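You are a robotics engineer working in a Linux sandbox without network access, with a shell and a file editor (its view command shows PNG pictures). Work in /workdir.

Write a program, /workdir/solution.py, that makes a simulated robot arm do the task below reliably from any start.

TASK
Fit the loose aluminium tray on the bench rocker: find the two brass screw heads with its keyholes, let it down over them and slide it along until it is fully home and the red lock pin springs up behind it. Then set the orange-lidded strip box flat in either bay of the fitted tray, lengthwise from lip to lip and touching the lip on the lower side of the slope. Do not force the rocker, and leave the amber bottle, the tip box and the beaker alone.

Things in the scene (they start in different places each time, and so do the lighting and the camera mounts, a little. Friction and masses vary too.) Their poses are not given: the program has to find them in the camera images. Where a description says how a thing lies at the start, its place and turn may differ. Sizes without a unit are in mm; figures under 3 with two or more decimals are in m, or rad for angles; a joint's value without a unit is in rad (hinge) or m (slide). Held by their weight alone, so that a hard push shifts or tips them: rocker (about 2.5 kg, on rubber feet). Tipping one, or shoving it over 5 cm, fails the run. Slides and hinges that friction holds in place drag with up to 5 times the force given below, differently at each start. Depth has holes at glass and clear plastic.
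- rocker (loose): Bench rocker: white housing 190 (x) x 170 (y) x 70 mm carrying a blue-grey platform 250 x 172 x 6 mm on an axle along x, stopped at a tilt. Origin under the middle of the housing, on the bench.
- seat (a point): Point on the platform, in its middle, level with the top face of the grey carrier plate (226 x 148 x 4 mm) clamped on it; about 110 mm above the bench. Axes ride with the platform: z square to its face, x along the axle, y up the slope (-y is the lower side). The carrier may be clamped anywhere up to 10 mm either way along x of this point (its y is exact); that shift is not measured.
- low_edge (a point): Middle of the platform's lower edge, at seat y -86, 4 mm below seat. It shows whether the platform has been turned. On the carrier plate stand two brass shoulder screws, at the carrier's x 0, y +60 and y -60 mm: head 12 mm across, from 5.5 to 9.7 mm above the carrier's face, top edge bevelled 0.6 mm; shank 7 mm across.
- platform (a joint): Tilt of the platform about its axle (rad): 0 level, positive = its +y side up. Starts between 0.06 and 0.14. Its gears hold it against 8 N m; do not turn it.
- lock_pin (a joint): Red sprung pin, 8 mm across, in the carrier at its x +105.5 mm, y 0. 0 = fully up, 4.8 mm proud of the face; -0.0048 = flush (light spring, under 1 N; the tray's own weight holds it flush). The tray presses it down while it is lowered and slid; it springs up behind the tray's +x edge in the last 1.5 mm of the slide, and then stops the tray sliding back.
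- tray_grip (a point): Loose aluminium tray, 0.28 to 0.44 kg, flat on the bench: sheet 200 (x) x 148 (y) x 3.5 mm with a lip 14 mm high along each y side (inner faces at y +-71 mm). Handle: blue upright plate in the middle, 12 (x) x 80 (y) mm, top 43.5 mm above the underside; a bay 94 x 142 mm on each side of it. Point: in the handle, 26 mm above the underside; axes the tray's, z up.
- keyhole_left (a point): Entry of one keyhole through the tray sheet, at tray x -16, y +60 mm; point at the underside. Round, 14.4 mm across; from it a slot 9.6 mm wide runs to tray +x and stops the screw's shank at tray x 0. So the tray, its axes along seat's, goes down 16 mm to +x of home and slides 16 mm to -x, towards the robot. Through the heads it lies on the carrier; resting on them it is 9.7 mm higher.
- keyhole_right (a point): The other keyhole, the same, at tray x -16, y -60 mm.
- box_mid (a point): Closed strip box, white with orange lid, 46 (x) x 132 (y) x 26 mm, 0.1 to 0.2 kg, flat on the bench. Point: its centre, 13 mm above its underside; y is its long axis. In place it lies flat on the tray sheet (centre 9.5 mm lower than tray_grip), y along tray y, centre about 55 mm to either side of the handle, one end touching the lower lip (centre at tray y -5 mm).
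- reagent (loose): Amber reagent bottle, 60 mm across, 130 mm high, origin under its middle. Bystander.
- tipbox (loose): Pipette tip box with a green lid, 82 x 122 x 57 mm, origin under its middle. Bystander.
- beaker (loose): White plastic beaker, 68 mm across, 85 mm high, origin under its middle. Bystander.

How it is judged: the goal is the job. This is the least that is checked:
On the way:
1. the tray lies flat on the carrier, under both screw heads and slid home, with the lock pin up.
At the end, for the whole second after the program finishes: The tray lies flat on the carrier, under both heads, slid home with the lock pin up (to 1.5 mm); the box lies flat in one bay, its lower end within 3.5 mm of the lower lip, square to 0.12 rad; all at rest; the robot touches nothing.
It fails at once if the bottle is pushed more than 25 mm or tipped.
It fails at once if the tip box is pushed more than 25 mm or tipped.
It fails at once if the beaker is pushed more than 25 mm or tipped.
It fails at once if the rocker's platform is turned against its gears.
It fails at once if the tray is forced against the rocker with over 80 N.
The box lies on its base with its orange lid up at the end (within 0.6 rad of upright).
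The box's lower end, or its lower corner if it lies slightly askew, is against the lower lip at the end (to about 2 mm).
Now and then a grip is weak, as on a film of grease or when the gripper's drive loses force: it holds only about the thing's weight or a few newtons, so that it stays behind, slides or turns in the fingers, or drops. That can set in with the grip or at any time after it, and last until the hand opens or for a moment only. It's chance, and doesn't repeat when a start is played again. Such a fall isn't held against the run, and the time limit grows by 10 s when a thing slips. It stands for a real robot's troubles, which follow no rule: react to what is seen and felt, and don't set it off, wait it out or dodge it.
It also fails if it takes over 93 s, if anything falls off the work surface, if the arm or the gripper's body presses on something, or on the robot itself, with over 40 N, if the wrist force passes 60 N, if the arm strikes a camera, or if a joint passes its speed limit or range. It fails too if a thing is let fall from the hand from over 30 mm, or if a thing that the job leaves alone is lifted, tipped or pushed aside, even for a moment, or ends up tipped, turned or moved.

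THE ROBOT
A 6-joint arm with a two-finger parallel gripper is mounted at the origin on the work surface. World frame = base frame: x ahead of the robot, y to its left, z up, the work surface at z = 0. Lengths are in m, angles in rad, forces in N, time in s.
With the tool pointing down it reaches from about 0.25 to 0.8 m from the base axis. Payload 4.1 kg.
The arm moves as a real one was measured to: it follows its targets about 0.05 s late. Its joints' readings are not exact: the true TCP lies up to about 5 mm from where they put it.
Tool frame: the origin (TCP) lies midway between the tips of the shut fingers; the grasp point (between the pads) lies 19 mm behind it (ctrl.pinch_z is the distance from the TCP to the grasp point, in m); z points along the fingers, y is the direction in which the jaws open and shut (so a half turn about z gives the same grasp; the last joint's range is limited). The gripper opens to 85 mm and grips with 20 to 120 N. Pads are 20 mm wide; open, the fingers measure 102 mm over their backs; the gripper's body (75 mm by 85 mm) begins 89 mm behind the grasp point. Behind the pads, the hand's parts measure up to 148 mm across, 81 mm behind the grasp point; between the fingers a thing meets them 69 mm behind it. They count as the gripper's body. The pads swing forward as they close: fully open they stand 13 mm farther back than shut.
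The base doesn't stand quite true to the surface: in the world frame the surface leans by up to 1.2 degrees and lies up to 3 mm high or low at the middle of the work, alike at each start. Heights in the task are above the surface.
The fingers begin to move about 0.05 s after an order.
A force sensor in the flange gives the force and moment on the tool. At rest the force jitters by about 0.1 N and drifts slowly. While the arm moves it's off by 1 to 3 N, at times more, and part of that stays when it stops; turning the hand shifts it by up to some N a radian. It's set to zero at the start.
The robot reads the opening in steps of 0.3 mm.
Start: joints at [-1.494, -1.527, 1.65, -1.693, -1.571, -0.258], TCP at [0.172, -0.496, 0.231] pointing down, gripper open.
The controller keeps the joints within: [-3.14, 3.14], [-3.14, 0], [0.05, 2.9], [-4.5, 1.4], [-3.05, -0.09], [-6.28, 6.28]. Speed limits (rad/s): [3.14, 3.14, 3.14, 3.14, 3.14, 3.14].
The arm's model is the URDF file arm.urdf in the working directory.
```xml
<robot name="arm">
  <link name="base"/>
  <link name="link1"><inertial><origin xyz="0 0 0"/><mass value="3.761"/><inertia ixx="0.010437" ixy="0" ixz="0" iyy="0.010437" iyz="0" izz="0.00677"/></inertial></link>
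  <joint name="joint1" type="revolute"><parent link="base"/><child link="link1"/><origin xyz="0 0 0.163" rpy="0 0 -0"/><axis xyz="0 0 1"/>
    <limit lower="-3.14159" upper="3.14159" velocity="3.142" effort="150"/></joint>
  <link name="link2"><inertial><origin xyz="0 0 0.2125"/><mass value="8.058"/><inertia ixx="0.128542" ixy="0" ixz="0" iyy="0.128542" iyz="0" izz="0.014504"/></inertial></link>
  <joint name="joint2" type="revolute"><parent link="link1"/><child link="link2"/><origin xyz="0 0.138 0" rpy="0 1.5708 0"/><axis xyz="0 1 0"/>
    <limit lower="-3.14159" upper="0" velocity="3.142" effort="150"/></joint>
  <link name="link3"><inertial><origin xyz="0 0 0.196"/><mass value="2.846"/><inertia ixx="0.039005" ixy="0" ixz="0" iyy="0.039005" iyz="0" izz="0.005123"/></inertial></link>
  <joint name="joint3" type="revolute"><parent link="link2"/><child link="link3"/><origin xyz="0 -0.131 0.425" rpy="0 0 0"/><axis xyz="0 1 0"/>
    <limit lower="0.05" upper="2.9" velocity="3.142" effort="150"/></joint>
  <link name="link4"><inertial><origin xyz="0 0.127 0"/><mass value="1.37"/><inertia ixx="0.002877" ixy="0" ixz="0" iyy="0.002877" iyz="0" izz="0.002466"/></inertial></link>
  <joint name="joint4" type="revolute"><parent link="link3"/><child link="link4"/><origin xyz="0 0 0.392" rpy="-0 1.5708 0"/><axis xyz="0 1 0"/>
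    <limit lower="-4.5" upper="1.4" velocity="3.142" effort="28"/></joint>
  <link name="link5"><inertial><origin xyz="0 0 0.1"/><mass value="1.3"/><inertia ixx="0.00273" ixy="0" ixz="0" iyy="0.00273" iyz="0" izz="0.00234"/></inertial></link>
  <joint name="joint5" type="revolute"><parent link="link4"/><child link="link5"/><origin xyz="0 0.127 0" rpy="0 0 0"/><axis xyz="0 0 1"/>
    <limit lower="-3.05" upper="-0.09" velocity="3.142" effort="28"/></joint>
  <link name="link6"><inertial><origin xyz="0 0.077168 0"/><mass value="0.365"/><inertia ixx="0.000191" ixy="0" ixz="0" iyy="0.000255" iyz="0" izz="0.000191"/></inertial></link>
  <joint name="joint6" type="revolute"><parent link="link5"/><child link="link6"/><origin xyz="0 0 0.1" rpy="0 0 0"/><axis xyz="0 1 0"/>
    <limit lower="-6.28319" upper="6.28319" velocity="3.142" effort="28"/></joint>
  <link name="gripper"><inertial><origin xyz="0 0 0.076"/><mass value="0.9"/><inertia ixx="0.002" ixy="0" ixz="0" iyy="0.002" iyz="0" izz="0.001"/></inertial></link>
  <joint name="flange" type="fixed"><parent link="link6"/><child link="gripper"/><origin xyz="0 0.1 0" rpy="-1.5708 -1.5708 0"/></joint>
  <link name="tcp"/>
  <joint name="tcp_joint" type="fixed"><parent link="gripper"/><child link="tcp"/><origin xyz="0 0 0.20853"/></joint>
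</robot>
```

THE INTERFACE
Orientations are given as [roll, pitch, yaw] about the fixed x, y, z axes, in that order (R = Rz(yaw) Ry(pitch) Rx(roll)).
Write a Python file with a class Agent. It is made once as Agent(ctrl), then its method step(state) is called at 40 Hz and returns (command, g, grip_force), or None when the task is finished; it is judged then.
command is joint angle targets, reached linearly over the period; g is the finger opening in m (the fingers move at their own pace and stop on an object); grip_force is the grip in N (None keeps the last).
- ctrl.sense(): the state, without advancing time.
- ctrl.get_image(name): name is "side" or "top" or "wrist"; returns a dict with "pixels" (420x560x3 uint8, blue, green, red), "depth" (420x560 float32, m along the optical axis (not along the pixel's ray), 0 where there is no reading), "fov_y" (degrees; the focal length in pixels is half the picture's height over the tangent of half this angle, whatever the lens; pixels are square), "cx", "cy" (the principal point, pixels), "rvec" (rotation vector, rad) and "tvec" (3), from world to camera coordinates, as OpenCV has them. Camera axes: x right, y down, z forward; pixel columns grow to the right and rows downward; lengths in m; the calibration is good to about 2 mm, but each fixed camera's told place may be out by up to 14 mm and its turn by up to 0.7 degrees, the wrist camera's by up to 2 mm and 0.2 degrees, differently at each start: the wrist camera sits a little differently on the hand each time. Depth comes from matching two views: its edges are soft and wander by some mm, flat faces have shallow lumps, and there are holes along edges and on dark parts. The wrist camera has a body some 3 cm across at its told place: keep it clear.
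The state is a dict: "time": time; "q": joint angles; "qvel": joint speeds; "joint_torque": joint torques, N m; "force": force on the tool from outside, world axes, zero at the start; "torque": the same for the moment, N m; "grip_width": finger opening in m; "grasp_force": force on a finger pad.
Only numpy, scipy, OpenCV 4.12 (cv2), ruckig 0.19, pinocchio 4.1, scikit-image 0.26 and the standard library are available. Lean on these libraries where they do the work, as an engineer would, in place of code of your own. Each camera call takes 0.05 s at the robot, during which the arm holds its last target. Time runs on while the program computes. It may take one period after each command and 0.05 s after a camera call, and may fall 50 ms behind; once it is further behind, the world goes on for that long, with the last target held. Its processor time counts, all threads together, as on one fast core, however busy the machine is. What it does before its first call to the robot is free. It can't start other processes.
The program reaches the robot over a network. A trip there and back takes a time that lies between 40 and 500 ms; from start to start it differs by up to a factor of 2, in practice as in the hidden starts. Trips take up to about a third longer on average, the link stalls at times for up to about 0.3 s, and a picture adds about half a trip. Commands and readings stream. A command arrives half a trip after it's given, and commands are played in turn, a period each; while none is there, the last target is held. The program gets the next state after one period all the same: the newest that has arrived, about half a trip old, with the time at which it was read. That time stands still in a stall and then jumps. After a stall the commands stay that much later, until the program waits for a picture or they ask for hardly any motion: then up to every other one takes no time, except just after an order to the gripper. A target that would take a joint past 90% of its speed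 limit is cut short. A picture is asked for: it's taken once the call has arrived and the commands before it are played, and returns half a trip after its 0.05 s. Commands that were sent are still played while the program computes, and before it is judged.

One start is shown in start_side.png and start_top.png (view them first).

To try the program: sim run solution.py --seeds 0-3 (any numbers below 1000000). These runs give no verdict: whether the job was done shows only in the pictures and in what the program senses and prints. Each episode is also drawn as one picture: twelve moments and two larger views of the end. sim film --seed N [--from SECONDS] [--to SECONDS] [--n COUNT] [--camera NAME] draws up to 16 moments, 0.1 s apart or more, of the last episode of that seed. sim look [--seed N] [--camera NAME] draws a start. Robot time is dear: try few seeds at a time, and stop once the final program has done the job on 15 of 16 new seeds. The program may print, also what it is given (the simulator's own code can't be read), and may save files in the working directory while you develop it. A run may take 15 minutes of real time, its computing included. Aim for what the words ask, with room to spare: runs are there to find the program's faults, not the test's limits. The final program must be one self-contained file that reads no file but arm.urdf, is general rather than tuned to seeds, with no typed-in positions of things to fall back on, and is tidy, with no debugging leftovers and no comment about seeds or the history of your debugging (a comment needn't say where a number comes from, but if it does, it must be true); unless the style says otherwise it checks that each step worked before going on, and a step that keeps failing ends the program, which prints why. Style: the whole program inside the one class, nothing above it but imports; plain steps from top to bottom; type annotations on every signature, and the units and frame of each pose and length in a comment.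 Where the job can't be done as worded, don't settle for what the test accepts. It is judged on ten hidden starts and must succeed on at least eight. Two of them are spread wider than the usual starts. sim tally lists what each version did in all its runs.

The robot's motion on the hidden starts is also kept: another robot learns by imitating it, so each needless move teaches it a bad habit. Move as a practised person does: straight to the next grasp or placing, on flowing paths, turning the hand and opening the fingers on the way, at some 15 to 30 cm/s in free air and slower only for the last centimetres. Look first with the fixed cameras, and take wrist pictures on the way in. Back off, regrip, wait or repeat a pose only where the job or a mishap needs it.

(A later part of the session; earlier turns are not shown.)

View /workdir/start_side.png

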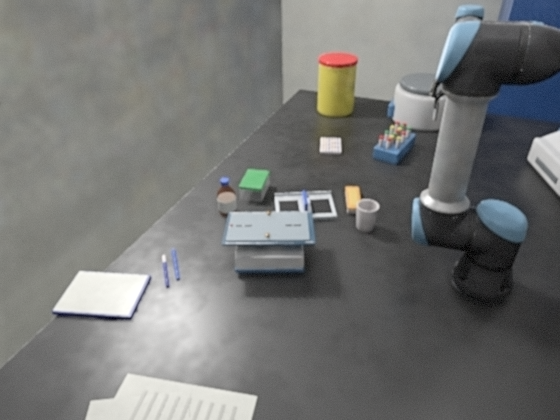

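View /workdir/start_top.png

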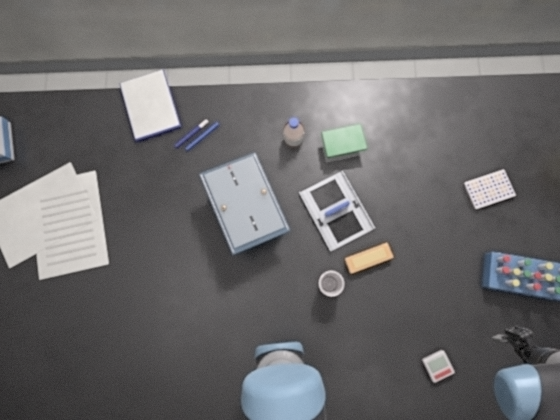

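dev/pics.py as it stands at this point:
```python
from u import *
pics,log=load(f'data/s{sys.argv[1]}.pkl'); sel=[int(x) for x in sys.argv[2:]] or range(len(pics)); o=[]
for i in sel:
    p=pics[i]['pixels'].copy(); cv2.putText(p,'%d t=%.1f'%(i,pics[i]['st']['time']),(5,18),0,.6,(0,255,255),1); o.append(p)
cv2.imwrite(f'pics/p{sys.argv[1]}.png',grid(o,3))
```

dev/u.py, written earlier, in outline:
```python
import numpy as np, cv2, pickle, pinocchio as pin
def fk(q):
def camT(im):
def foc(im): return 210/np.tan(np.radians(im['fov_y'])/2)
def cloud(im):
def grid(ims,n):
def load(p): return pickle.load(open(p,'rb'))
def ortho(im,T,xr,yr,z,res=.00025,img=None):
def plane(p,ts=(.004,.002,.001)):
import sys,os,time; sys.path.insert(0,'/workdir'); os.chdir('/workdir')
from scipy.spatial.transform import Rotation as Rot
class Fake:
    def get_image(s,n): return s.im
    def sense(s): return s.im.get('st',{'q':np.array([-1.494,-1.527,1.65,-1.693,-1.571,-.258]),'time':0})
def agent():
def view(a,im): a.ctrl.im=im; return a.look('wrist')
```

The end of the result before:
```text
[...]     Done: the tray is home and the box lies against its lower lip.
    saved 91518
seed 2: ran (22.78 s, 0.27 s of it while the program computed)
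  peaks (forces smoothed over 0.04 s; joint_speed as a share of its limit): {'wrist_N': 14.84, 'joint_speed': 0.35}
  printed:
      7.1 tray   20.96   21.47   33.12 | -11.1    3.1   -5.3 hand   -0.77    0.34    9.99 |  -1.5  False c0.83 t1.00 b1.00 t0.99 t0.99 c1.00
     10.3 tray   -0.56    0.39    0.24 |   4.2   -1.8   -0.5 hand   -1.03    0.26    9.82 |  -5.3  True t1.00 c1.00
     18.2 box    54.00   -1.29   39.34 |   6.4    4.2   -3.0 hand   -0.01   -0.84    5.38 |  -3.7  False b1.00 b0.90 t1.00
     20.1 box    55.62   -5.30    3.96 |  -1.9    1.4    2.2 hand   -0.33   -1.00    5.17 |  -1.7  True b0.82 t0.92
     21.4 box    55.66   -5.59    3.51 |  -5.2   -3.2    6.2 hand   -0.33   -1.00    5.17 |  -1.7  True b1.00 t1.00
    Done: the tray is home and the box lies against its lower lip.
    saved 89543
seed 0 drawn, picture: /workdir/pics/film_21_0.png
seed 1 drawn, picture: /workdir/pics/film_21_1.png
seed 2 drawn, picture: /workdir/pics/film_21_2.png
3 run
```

View /workdir/pics/film_21_1.png

```bash
cd /workdir/dev; python pics.py 1 1 2 3 4 5 6 7 8 9 10; python pics.py 0 2 3 4 5 6 7; cat > tr.py <<'E'
from u import *
pics,log=load(f'data/s{sys.argv[1]}.pkl'); t0,t1=map(float,sys.argv[2:4]); st=int(sys.argv[4]) if len(sys.argv)>4 else 2; P={p['i'] for p in pics}
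for i,(s,q,g) in enumerate(log):
    if t0<=s['time']<=t1 and (i%st==0 or i in P): print(i,'%.2f'%s['time'],(fk(q)[:3,3]*1e3).round(1),(fk(s['q'])[:3,3]*1e3).round(1),s['force'].round(1),'g %.0f w %.1f F %.0f'%(g*1e3,s['grip_width']*1e3,s['grasp_force']),'PIC' if i in P else '')
E
python tr.py 1 3.5 11.5 3
```

View /workdir/pics/p1.png

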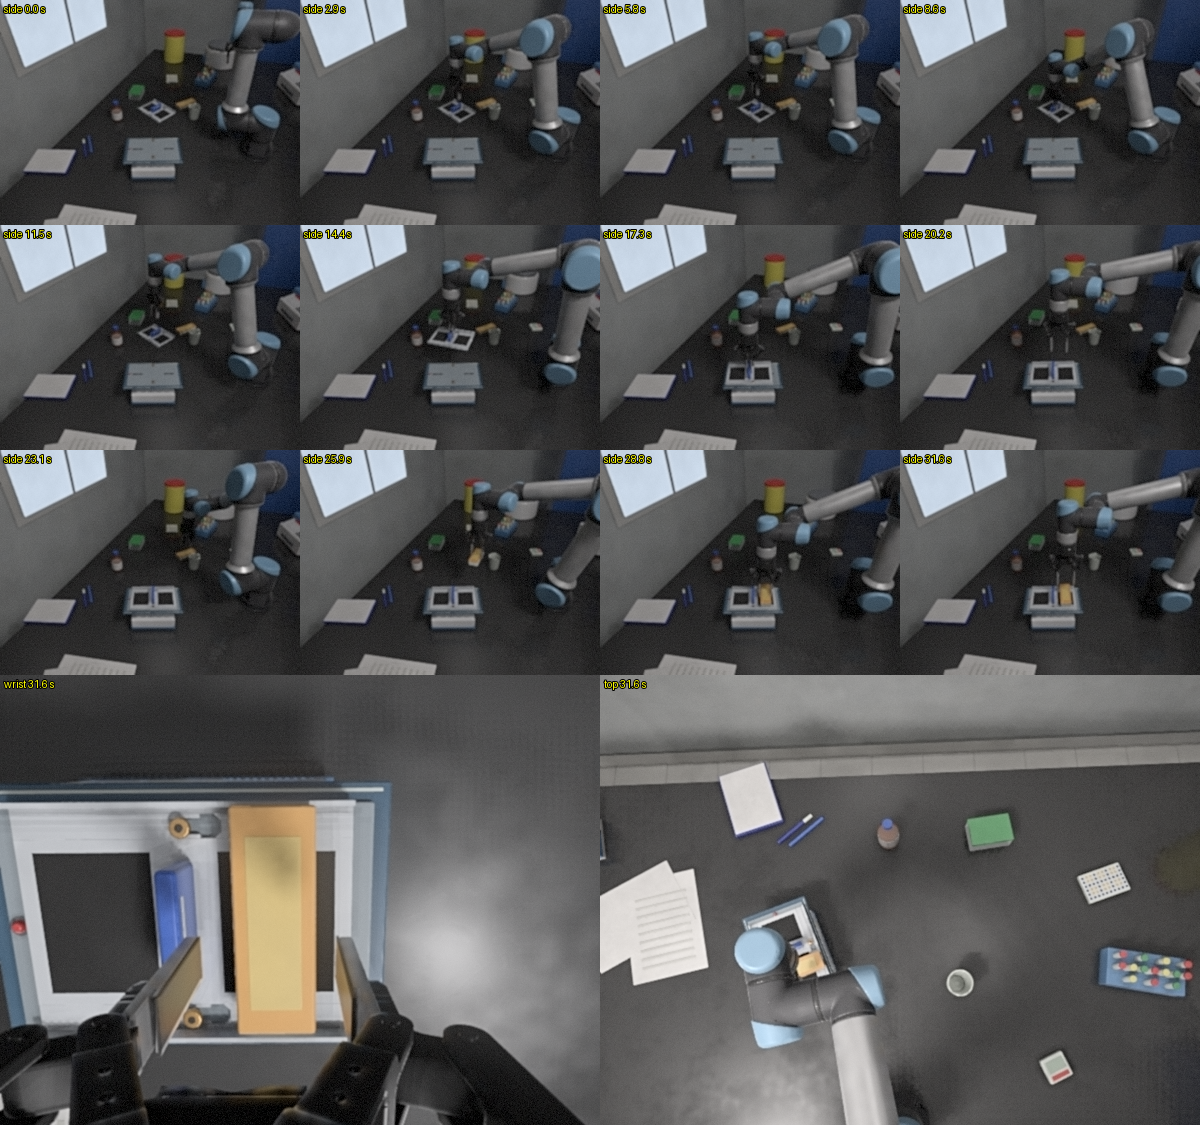

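```text
117 3.56 [ 583.6 -151.9   91. ] [ 579.2 -145.4   97.4] [-3.7 -0.4  0.1] g 34 w 34.0 F 0 
120 3.63 [ 587.7 -158.    82.9] [ 579.9 -146.3   96.6] [-3.7 -0.1 -0. ] g 34 w 34.0 F 0 
123 3.71 [ 591.6 -163.5   70.8] [ 581.9 -149.2   93.9] [-3.9  0.2  0.2] g 34 w 34.0 F 0 
126 3.78 [ 593.4 -165.9   56.2] [ 585.6 -154.5   88.2] [-3.6  0.2  1.1] g 34 w 34.0 F 0 
129 3.86 [ 593.7 -166.    41.6] [ 589.8 -160.7   78.4] [-3.8 -1.   0.9] g 34 w 34.0 F 0 
132 3.92 [ 594.  -166.1   29.3] [ 592.3 -164.5   67.7] [-3.8 -1.   0.8] g 34 w 34.0 F 0 
135 4.01 [ 594.2 -166.1   20.8] [ 593.6 -166.1   51.5] [-4.2 -0.2 -0.7] g 34 w 34.0 F 0 
138 4.08 [ 594.3 -166.1   16.6] [ 593.7 -166.    37.3] [-3.7 -0.4 -0.7] g 34 w 34.0 F 0 
141 4.16 [ 594.3 -166.1   15.2] [ 593.9 -165.9   26. ] [-3.5 -0.5 -0.4] g 34 w 34.0 F 0 
144 4.23 [ 594.3 -166.1   15.1] [ 594.  -166.    18.8] [-3.5 -1.1 -1. ] g 34 w 34.0 F 0 
147 4.31 [ 594.3 -166.1   15.1] [ 594.1 -166.    15.6] [-3.5 -0.5 -0.5] g 0 w 34.0 F 0 
150 4.38 [ 594.3 -166.1   15.1] [ 594.2 -166.1   14.9] [-4.1 -0.2 -0.2] g 0 w 34.0 F 0 
153 4.44 [ 594.3 -166.1   15.1] [ 594.3 -166.1   15. ] [-4.2 -0.6  0. ] g 0 w 34.0 F 0 
156 4.53 [ 594.3 -166.1   15.1] [ 594.3 -166.1   15.1] [-4.2 -0.5 -0.2] g 0 w 21.8 F 0 
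159 4.61 [ 594.3 -166.1   15.1] [ 594.2 -166.    15.1] [-8.2  1.6 14.3] g 0 w 10.7 F 23 
162 4.68 [ 594.3 -166.1   15.4] [ 594.2 -166.1   15.3] [-8.   1.5  5.7] g 0 w 9.5 F 51 
165 4.75 [ 594.3 -166.1   17.4] [ 594.2 -166.1   15.3] [-8.1  1.4  5.7] g 0 w 9.5 F 51 
168 4.83 [ 594.1 -166.1   22.7] [ 594.2 -166.1   15.3] [-7.   0.7  3.7] g 0 w 9.5 F 51 
171 4.91 [ 593.9 -166.    32.4] [ 594.1 -166.    15.7] [-3.9 -1.  -2.1] g 0 w 11.0 F 20 
174 4.98 [ 593.6 -165.9   46.7] [ 594.  -166.1   18.5] [-3.  -2.2 -1.9] g 0 w 11.0 F 18 
177 5.06 [ 593.2 -165.8   64.8] [ 593.9 -166.    25.1] [-2.7 -1.4 -2.4] g 0 w 11.0 F 16 
180 5.13 [ 592.7 -165.7   85.1] [ 593.6 -166.    36.2] [-1.5 -1.3 -2.4] g 0 w 10.4 F 20 
183 5.21 [ 592.2 -165.6  106.1] [ 593.3 -165.9   51.8] [-3.4 -0.4 -1.2] g 0 w 5.4 F 0 
186 5.28 [ 591.9 -165.5  121.8] [ 592.9 -165.7   70.9] [-4.1 -1.1 -1.3] g 0 w 0.0 F 0 
189 5.36 [ 591.6 -165.2  129.7] [ 592.5 -165.6   91.7] [-3.6 -1.6 -0.3] g 0 w 0.0 F 0 
192 5.43 [ 591.6 -165.1  130.6] [ 592.3 -165.6  111.9] [-3.7 -1.1  0.6] g 34 w 0.0 F 0 
195 5.51 [ 591.6 -165.1  130.6] [ 592.2 -165.6  125.7] [-3.7 -0.6  1.8] g 34 w 0.0 F 0 
198 5.58 [ 591.6 -165.1  130.6] [ 592.1 -165.3  130.9] [-3.5 -0.7  1.7] g 34 w 0.0 F 0 
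201 5.66 [ 591.6 -165.1  130.6] [ 591.8 -165.2  131. ] [-4.2 -0.6 -0.1] g 34 w 4.8 F 0 
204 5.73 [ 591.6 -165.1  130.8] [ 591.6 -165.1  130.7] [-4.1 -0.6  0.1] g 34 w 15.8 F 0 
207 5.81 [ 591.5 -165.1  132.8] [ 591.6 -165.1  130.6] [-4.1 -0.8  0.1] g 34 w 27.1 F 0 
210 5.88 [ 591.4 -165.1  138.1] [ 591.6 -165.1  130.6] [-4.1 -0.7 -0. ] g 34 w 34.0 F 0 
213 5.96 [ 591.3 -165.1  147.8] [ 591.5 -165.1  131.2] [-4.2 -0.7 -0.5] g 34 w 34.0 F 0 
216 6.03 [ 591.2 -165.1  160.8] [ 591.4 -165.   134. ] [-3.8 -1.2 -0.3] g 34 w 34.0 F 0 
219 6.11 [ 591.3 -165.1  175.4] [ 591.2 -165.   140.6] [-4.   0.  -1.5] g 34 w 34.0 F 0 
222 6.18 [ 591.6 -165.2  190. ] [ 591.1 -165.   151.4] [-3.8 -0.6 -0.8] g 34 w 34.0 F 0 
225 6.26 [ 592.1 -165.4  202.8] [ 591.1 -165.   165.2] [-3.8  0.1 -0. ] g 34 w 34.0 F 0 
228 6.33 [ 592.6 -165.6  212.3] [ 591.4 -165.1  180.1] [-4.1 -0.6 -0.7] g 34 w 34.0 F 0 
231 6.40 [ 593.  -165.7  217.4] [ 591.8 -165.3  192.9] [-3.9  0.2  0.8] g 34 w 34.0 F 0 
234 6.47 [ 593.1 -165.8  219.3] [ 592.3 -165.5  205.3] [-2.8 -0.9 -0.1] g 34 w 34.0 F 0 
237 6.56 [ 593.1 -165.8  219.5] [ 592.9 -165.7  214.7] [-3.4  0.   0.8] g 34 w 34.0 F 0 
238 6.58 [ 593.1 -165.8  219.5] [ 593.  -165.8  216.4] [-3.8 -0.5  0.9] g 34 w 34.0 F 0 PIC
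240 6.95 [ 593.1 -165.8  219.2] [ 593.1 -165.8  219.5] [-3.5 -0.3 -0.1] g 34 w 34.0 F 0 
243 7.04 [ 593.1 -165.8  217.2] [ 593.1 -165.8  219.5] [-3.6 -0.3  0. ] g 34 w 34.0 F 0 
246 7.12 [ 593.2 -165.9  211.9] [ 593.1 -165.8  219.4] [-3.9 -0.2  0.4] g 34 w 34.0 F 0 
249 7.18 [ 593.2 -166.   202.2] [ 593.2 -165.8  218.8] [-4.1 -0.4  0.2] g 34 w 34.0 F 0 
252 7.26 [ 593.4 -166.2  187.9] [ 593.2 -165.9  216. ] [-3.9 -0.8  0.9] g 34 w 34.0 F 0 
255 7.34 [ 593.7 -166.3  169.8] [ 593.4 -166.1  208.5] [-4.1 -0.6  1.5] g 34 w 34.0 F 0 
258 7.41 [ 594.1 -166.5  149.5] [ 593.5 -166.2  198.3] [-4.3 -1.1  1.6] g 34 w 34.0 F 0 
261 7.49 [ 594.5 -166.6  128.5] [ 593.8 -166.4  180.7] [-3.7 -0.7  1.8] g 34 w 34.0 F 0 
264 7.57 [ 594.9 -166.7  107.5] [ 594.  -166.5  161.4] [-4.4 -0.8  0.5] g 34 w 34.0 F 0 
267 7.63 [ 595.4 -166.9   86.5] [ 594.1 -166.5  144.6] [-3.7 -0.9  1.5] g 34 w 34.0 F 0 
270 7.71 [ 595.9 -166.9   66.1] [ 594.7 -166.7  124.3] [-3.5 -0.7  0.6] g 34 w 34.0 F 0 
273 7.79 [ 596.3 -167.    47.9] [ 595.1 -166.7  100.8] [-4.3 -1.2  0.9] g 34 w 34.0 F 0 
276 7.87 [ 596.6 -167.1   33.4] [ 595.6 -166.9   79.8] [-4.  -0.6 -0.4] g 34 w 34.0 F 0 
279 7.94 [ 596.9 -167.2   23.5] [ 596.  -166.9   59.9] [-2.9 -1.   0.8] g 34 w 34.0 F 0 
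282 8.02 [ 597.  -167.2   17.9] [ 596.2 -167.    42.6] [-3.9 -0.  -0. ] g 34 w 34.0 F 0 
285 8.09 [ 597.  -167.2   15.8] [ 596.4 -167.    29.4] [-3.8 -0.6 -0.6] g 34 w 34.0 F 0 
288 8.16 [ 597.1 -167.2   15.5] [ 596.6 -167.    21.6] [-3.  -0.4 -1. ] g 34 w 34.0 F 0 
291 8.23 [ 597.1 -167.2   15.5] [ 596.8 -167.1   17. ] [-3.9  0.  -0.9] g 0 w 34.0 F 0 
294 8.32 [ 597.1 -167.2   15.5] [ 596.9 -167.1   15.3] [-4.2 -1.  -0.1] g 0 w 34.0 F 0 
297 8.39 [ 597.1 -167.2   15.5] [ 597.  -167.2   15.3] [-3.9 -1.   0.4] g 0 w 34.0 F 0 
300 8.47 [ 597.1 -167.2   15.5] [ 597.  -167.2   15.4] [-3.9 -0.9  0.2] g 0 w 25.6 F 0 
303 8.54 [ 597.1 -167.2   15.5] [ 596.7 -167.    15.5] [-4.9  0.9  1.5] g 0 w 14.3 F 1 
306 8.62 [ 597.1 -167.2   15.6] [ 596.9 -167.1   15.7] [-9.3  1.6  7. ] g 0 w 9.5 F 51 
309 8.69 [ 597.  -167.2   16.8] [ 596.9 -167.1   15.7] [-9.   1.6  6.5] g 0 w 9.5 F 51 
312 8.76 [ 596.9 -167.2   20.8] [ 596.9 -167.1   15.7] [-7.   0.8  4.6] g 0 w 9.5 F 51 
315 8.84 [ 596.7 -167.1   29.1] [ 596.8 -167.    15.8] [-3.6 -0.8 -4.2] g 0 w 9.5 F 50 
318 8.90 [ 596.4 -167.1   41.8] [ 596.6 -167.    16.7] [-4.  -0.9 -4.8] g 0 w 9.5 F 49 
321 8.99 [ 596.1 -167.    58.8] [ 596.4 -166.9   22.4] [-3.5 -0.7 -5.5] g 0 w 9.2 F 49 
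324 9.07 [ 595.6 -166.9   78.6] [ 596.1 -166.9   32. ] [-3.2 -1.  -5. ] g 0 w 8.3 F 49 
327 9.14 [ 595.1 -166.8   99.5] [ 595.9 -166.8   46.2] [-3.3 -0.5 -4. ] g 0 w 6.9 F 49 
330 9.22 [ 594.8 -166.7  115.2] [ 595.7 -166.9   64.5] [-3.4 -0.5 -0.1] g 0 w 0.0 F 0 
333 9.28 [ 594.6 -166.7  123.1] [ 595.4 -166.8   82.7] [-3.3 -0.2  0.2] g 0 w 0.0 F 0 
336 9.37 [ 594.6 -166.6  124. ] [ 595.2 -166.8  105.3] [-3.7 -1.4  1.4] g 34 w 0.0 F 0 
339 9.44 [ 594.6 -166.6  124. ] [ 595.1 -166.9  119.1] [-3.8 -0.7  2.3] g 34 w 0.0 F 0 
342 9.52 [ 594.6 -166.6  124. ] [ 595.  -166.9  124.5] [-3.7 -0.5  1.8] g 34 w 0.0 F 0 
345 9.59 [ 594.6 -166.6  124. ] [ 594.7 -166.7  124.4] [-3.7 -0.2  0.2] g 34 w 4.8 F 0 
348 9.66 [ 594.6 -166.6  124.2] [ 594.6 -166.7  124.1] [-3.8 -0.6  0.4] g 34 w 14.6 F 0 
351 9.74 [ 594.5 -166.6  126.2] [ 594.6 -166.7  124. ] [-3.5 -0.4  0.7] g 34 w 27.1 F 0 
354 9.82 [ 594.4 -166.6  131.5] [ 594.6 -166.6  124. ] [-3.5 -0.4  0.3] g 34 w 34.0 F 0 
357 9.89 [ 594.2 -166.6  141.2] [ 594.5 -166.6  124.6] [-3.6 -0.5 -0.3] g 34 w 34.0 F 0 
360 9.97 [ 594.1 -166.5  154.5] [ 594.3 -166.6  127.4] [-3.9 -0.9 -1.7] g 34 w 34.0 F 0 
363 10.04 [ 594.1 -166.5  169.7] [ 594.1 -166.5  133.9] [-2.9 -1.  -0.7] g 34 w 34.0 F 0 
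366 10.12 [ 594.3 -166.6  185.1] [ 594.  -166.5  144.9] [-3.5 -0.8 -0.5] g 34 w 34.0 F 0 
369 10.19 [ 594.7 -166.6  199. ] [ 594.  -166.5  159.1] [-3.4  0.2  0.3] g 34 w 34.0 F 0 
372 10.27 [ 595.2 -166.7  209.8] [ 594.1 -166.5  174.6] [-3.  -1.3  0.6] g 34 w 34.0 F 0 
375 10.34 [ 595.5 -166.8  216.2] [ 594.4 -166.6  189.9] [-2.9 -1.4  0.4] g 34 w 34.0 F 0 
378 10.42 [ 595.7 -166.8  218.9] [ 595.  -166.7  203.1] [-3.8 -0.5  0.4] g 34 w 34.0 F 0 
381 10.48 [ 595.8 -166.8  219.5] [ 595.4 -166.8  211.8] [-3.  -0.6  1.4] g 34 w 34.0 F 0 
383 10.54 [ 595.8 -166.8  219.5] [ 595.7 -166.9  216.5] [-4.  -0.8  0. ] g 34 w 34.0 F 0 PIC
384 10.81 [ 595.8 -166.8  219.4] [ 595.8 -166.8  219.5] [-3.6 -0.9 -0.4] g 34 w 34.0 F 0 
387 10.89 [ 595.8 -166.8  218.2] [ 595.8 -166.8  219.5] [-3.4 -0.7 -0.3] g 34 w 34.0 F 0 
390 10.96 [ 595.7 -166.9  214.2] [ 595.8 -166.8  219.5] [-3.2 -0.6 -0.2] g 34 w 34.0 F 0 
393 11.04 [ 595.7 -167.   205.9] [ 595.8 -166.8  219.1] [-3.5 -0.9  0.1] g 34 w 34.0 F 0 
396 11.10 [ 595.7 -167.2  193.2] [ 595.8 -166.9  217.6] [-3.8 -0.6  0.5] g 34 w 34.0 F 0 
399 11.19 [ 595.8 -167.4  176.2] [ 595.9 -167.1  211.3] [-3.9 -0.4  1.8] g 34 w 34.0 F 0 
402 11.26 [ 596.1 -167.5  156.4] [ 595.9 -167.2  202.6] [-2.9 -0.6  0.8] g 34 w 34.0 F 0 
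405 11.34 [ 596.4 -167.7  135.5] [ 596.  -167.4  188.4] [-3.8  0.6  1.8] g 34 w 34.0 F 0 
408 11.41 [ 596.9 -167.8  114.5] [ 596.1 -167.5  172.5] [-3.4 -0.5 -0.2] g 34 w 34.0 F 0 
411 11.49 [ 597.4 -167.9   93.5] [ 596.3 -167.7  149.9] [-3.5 -0.9 -0.2] g 34 w 34.0 F 0
```

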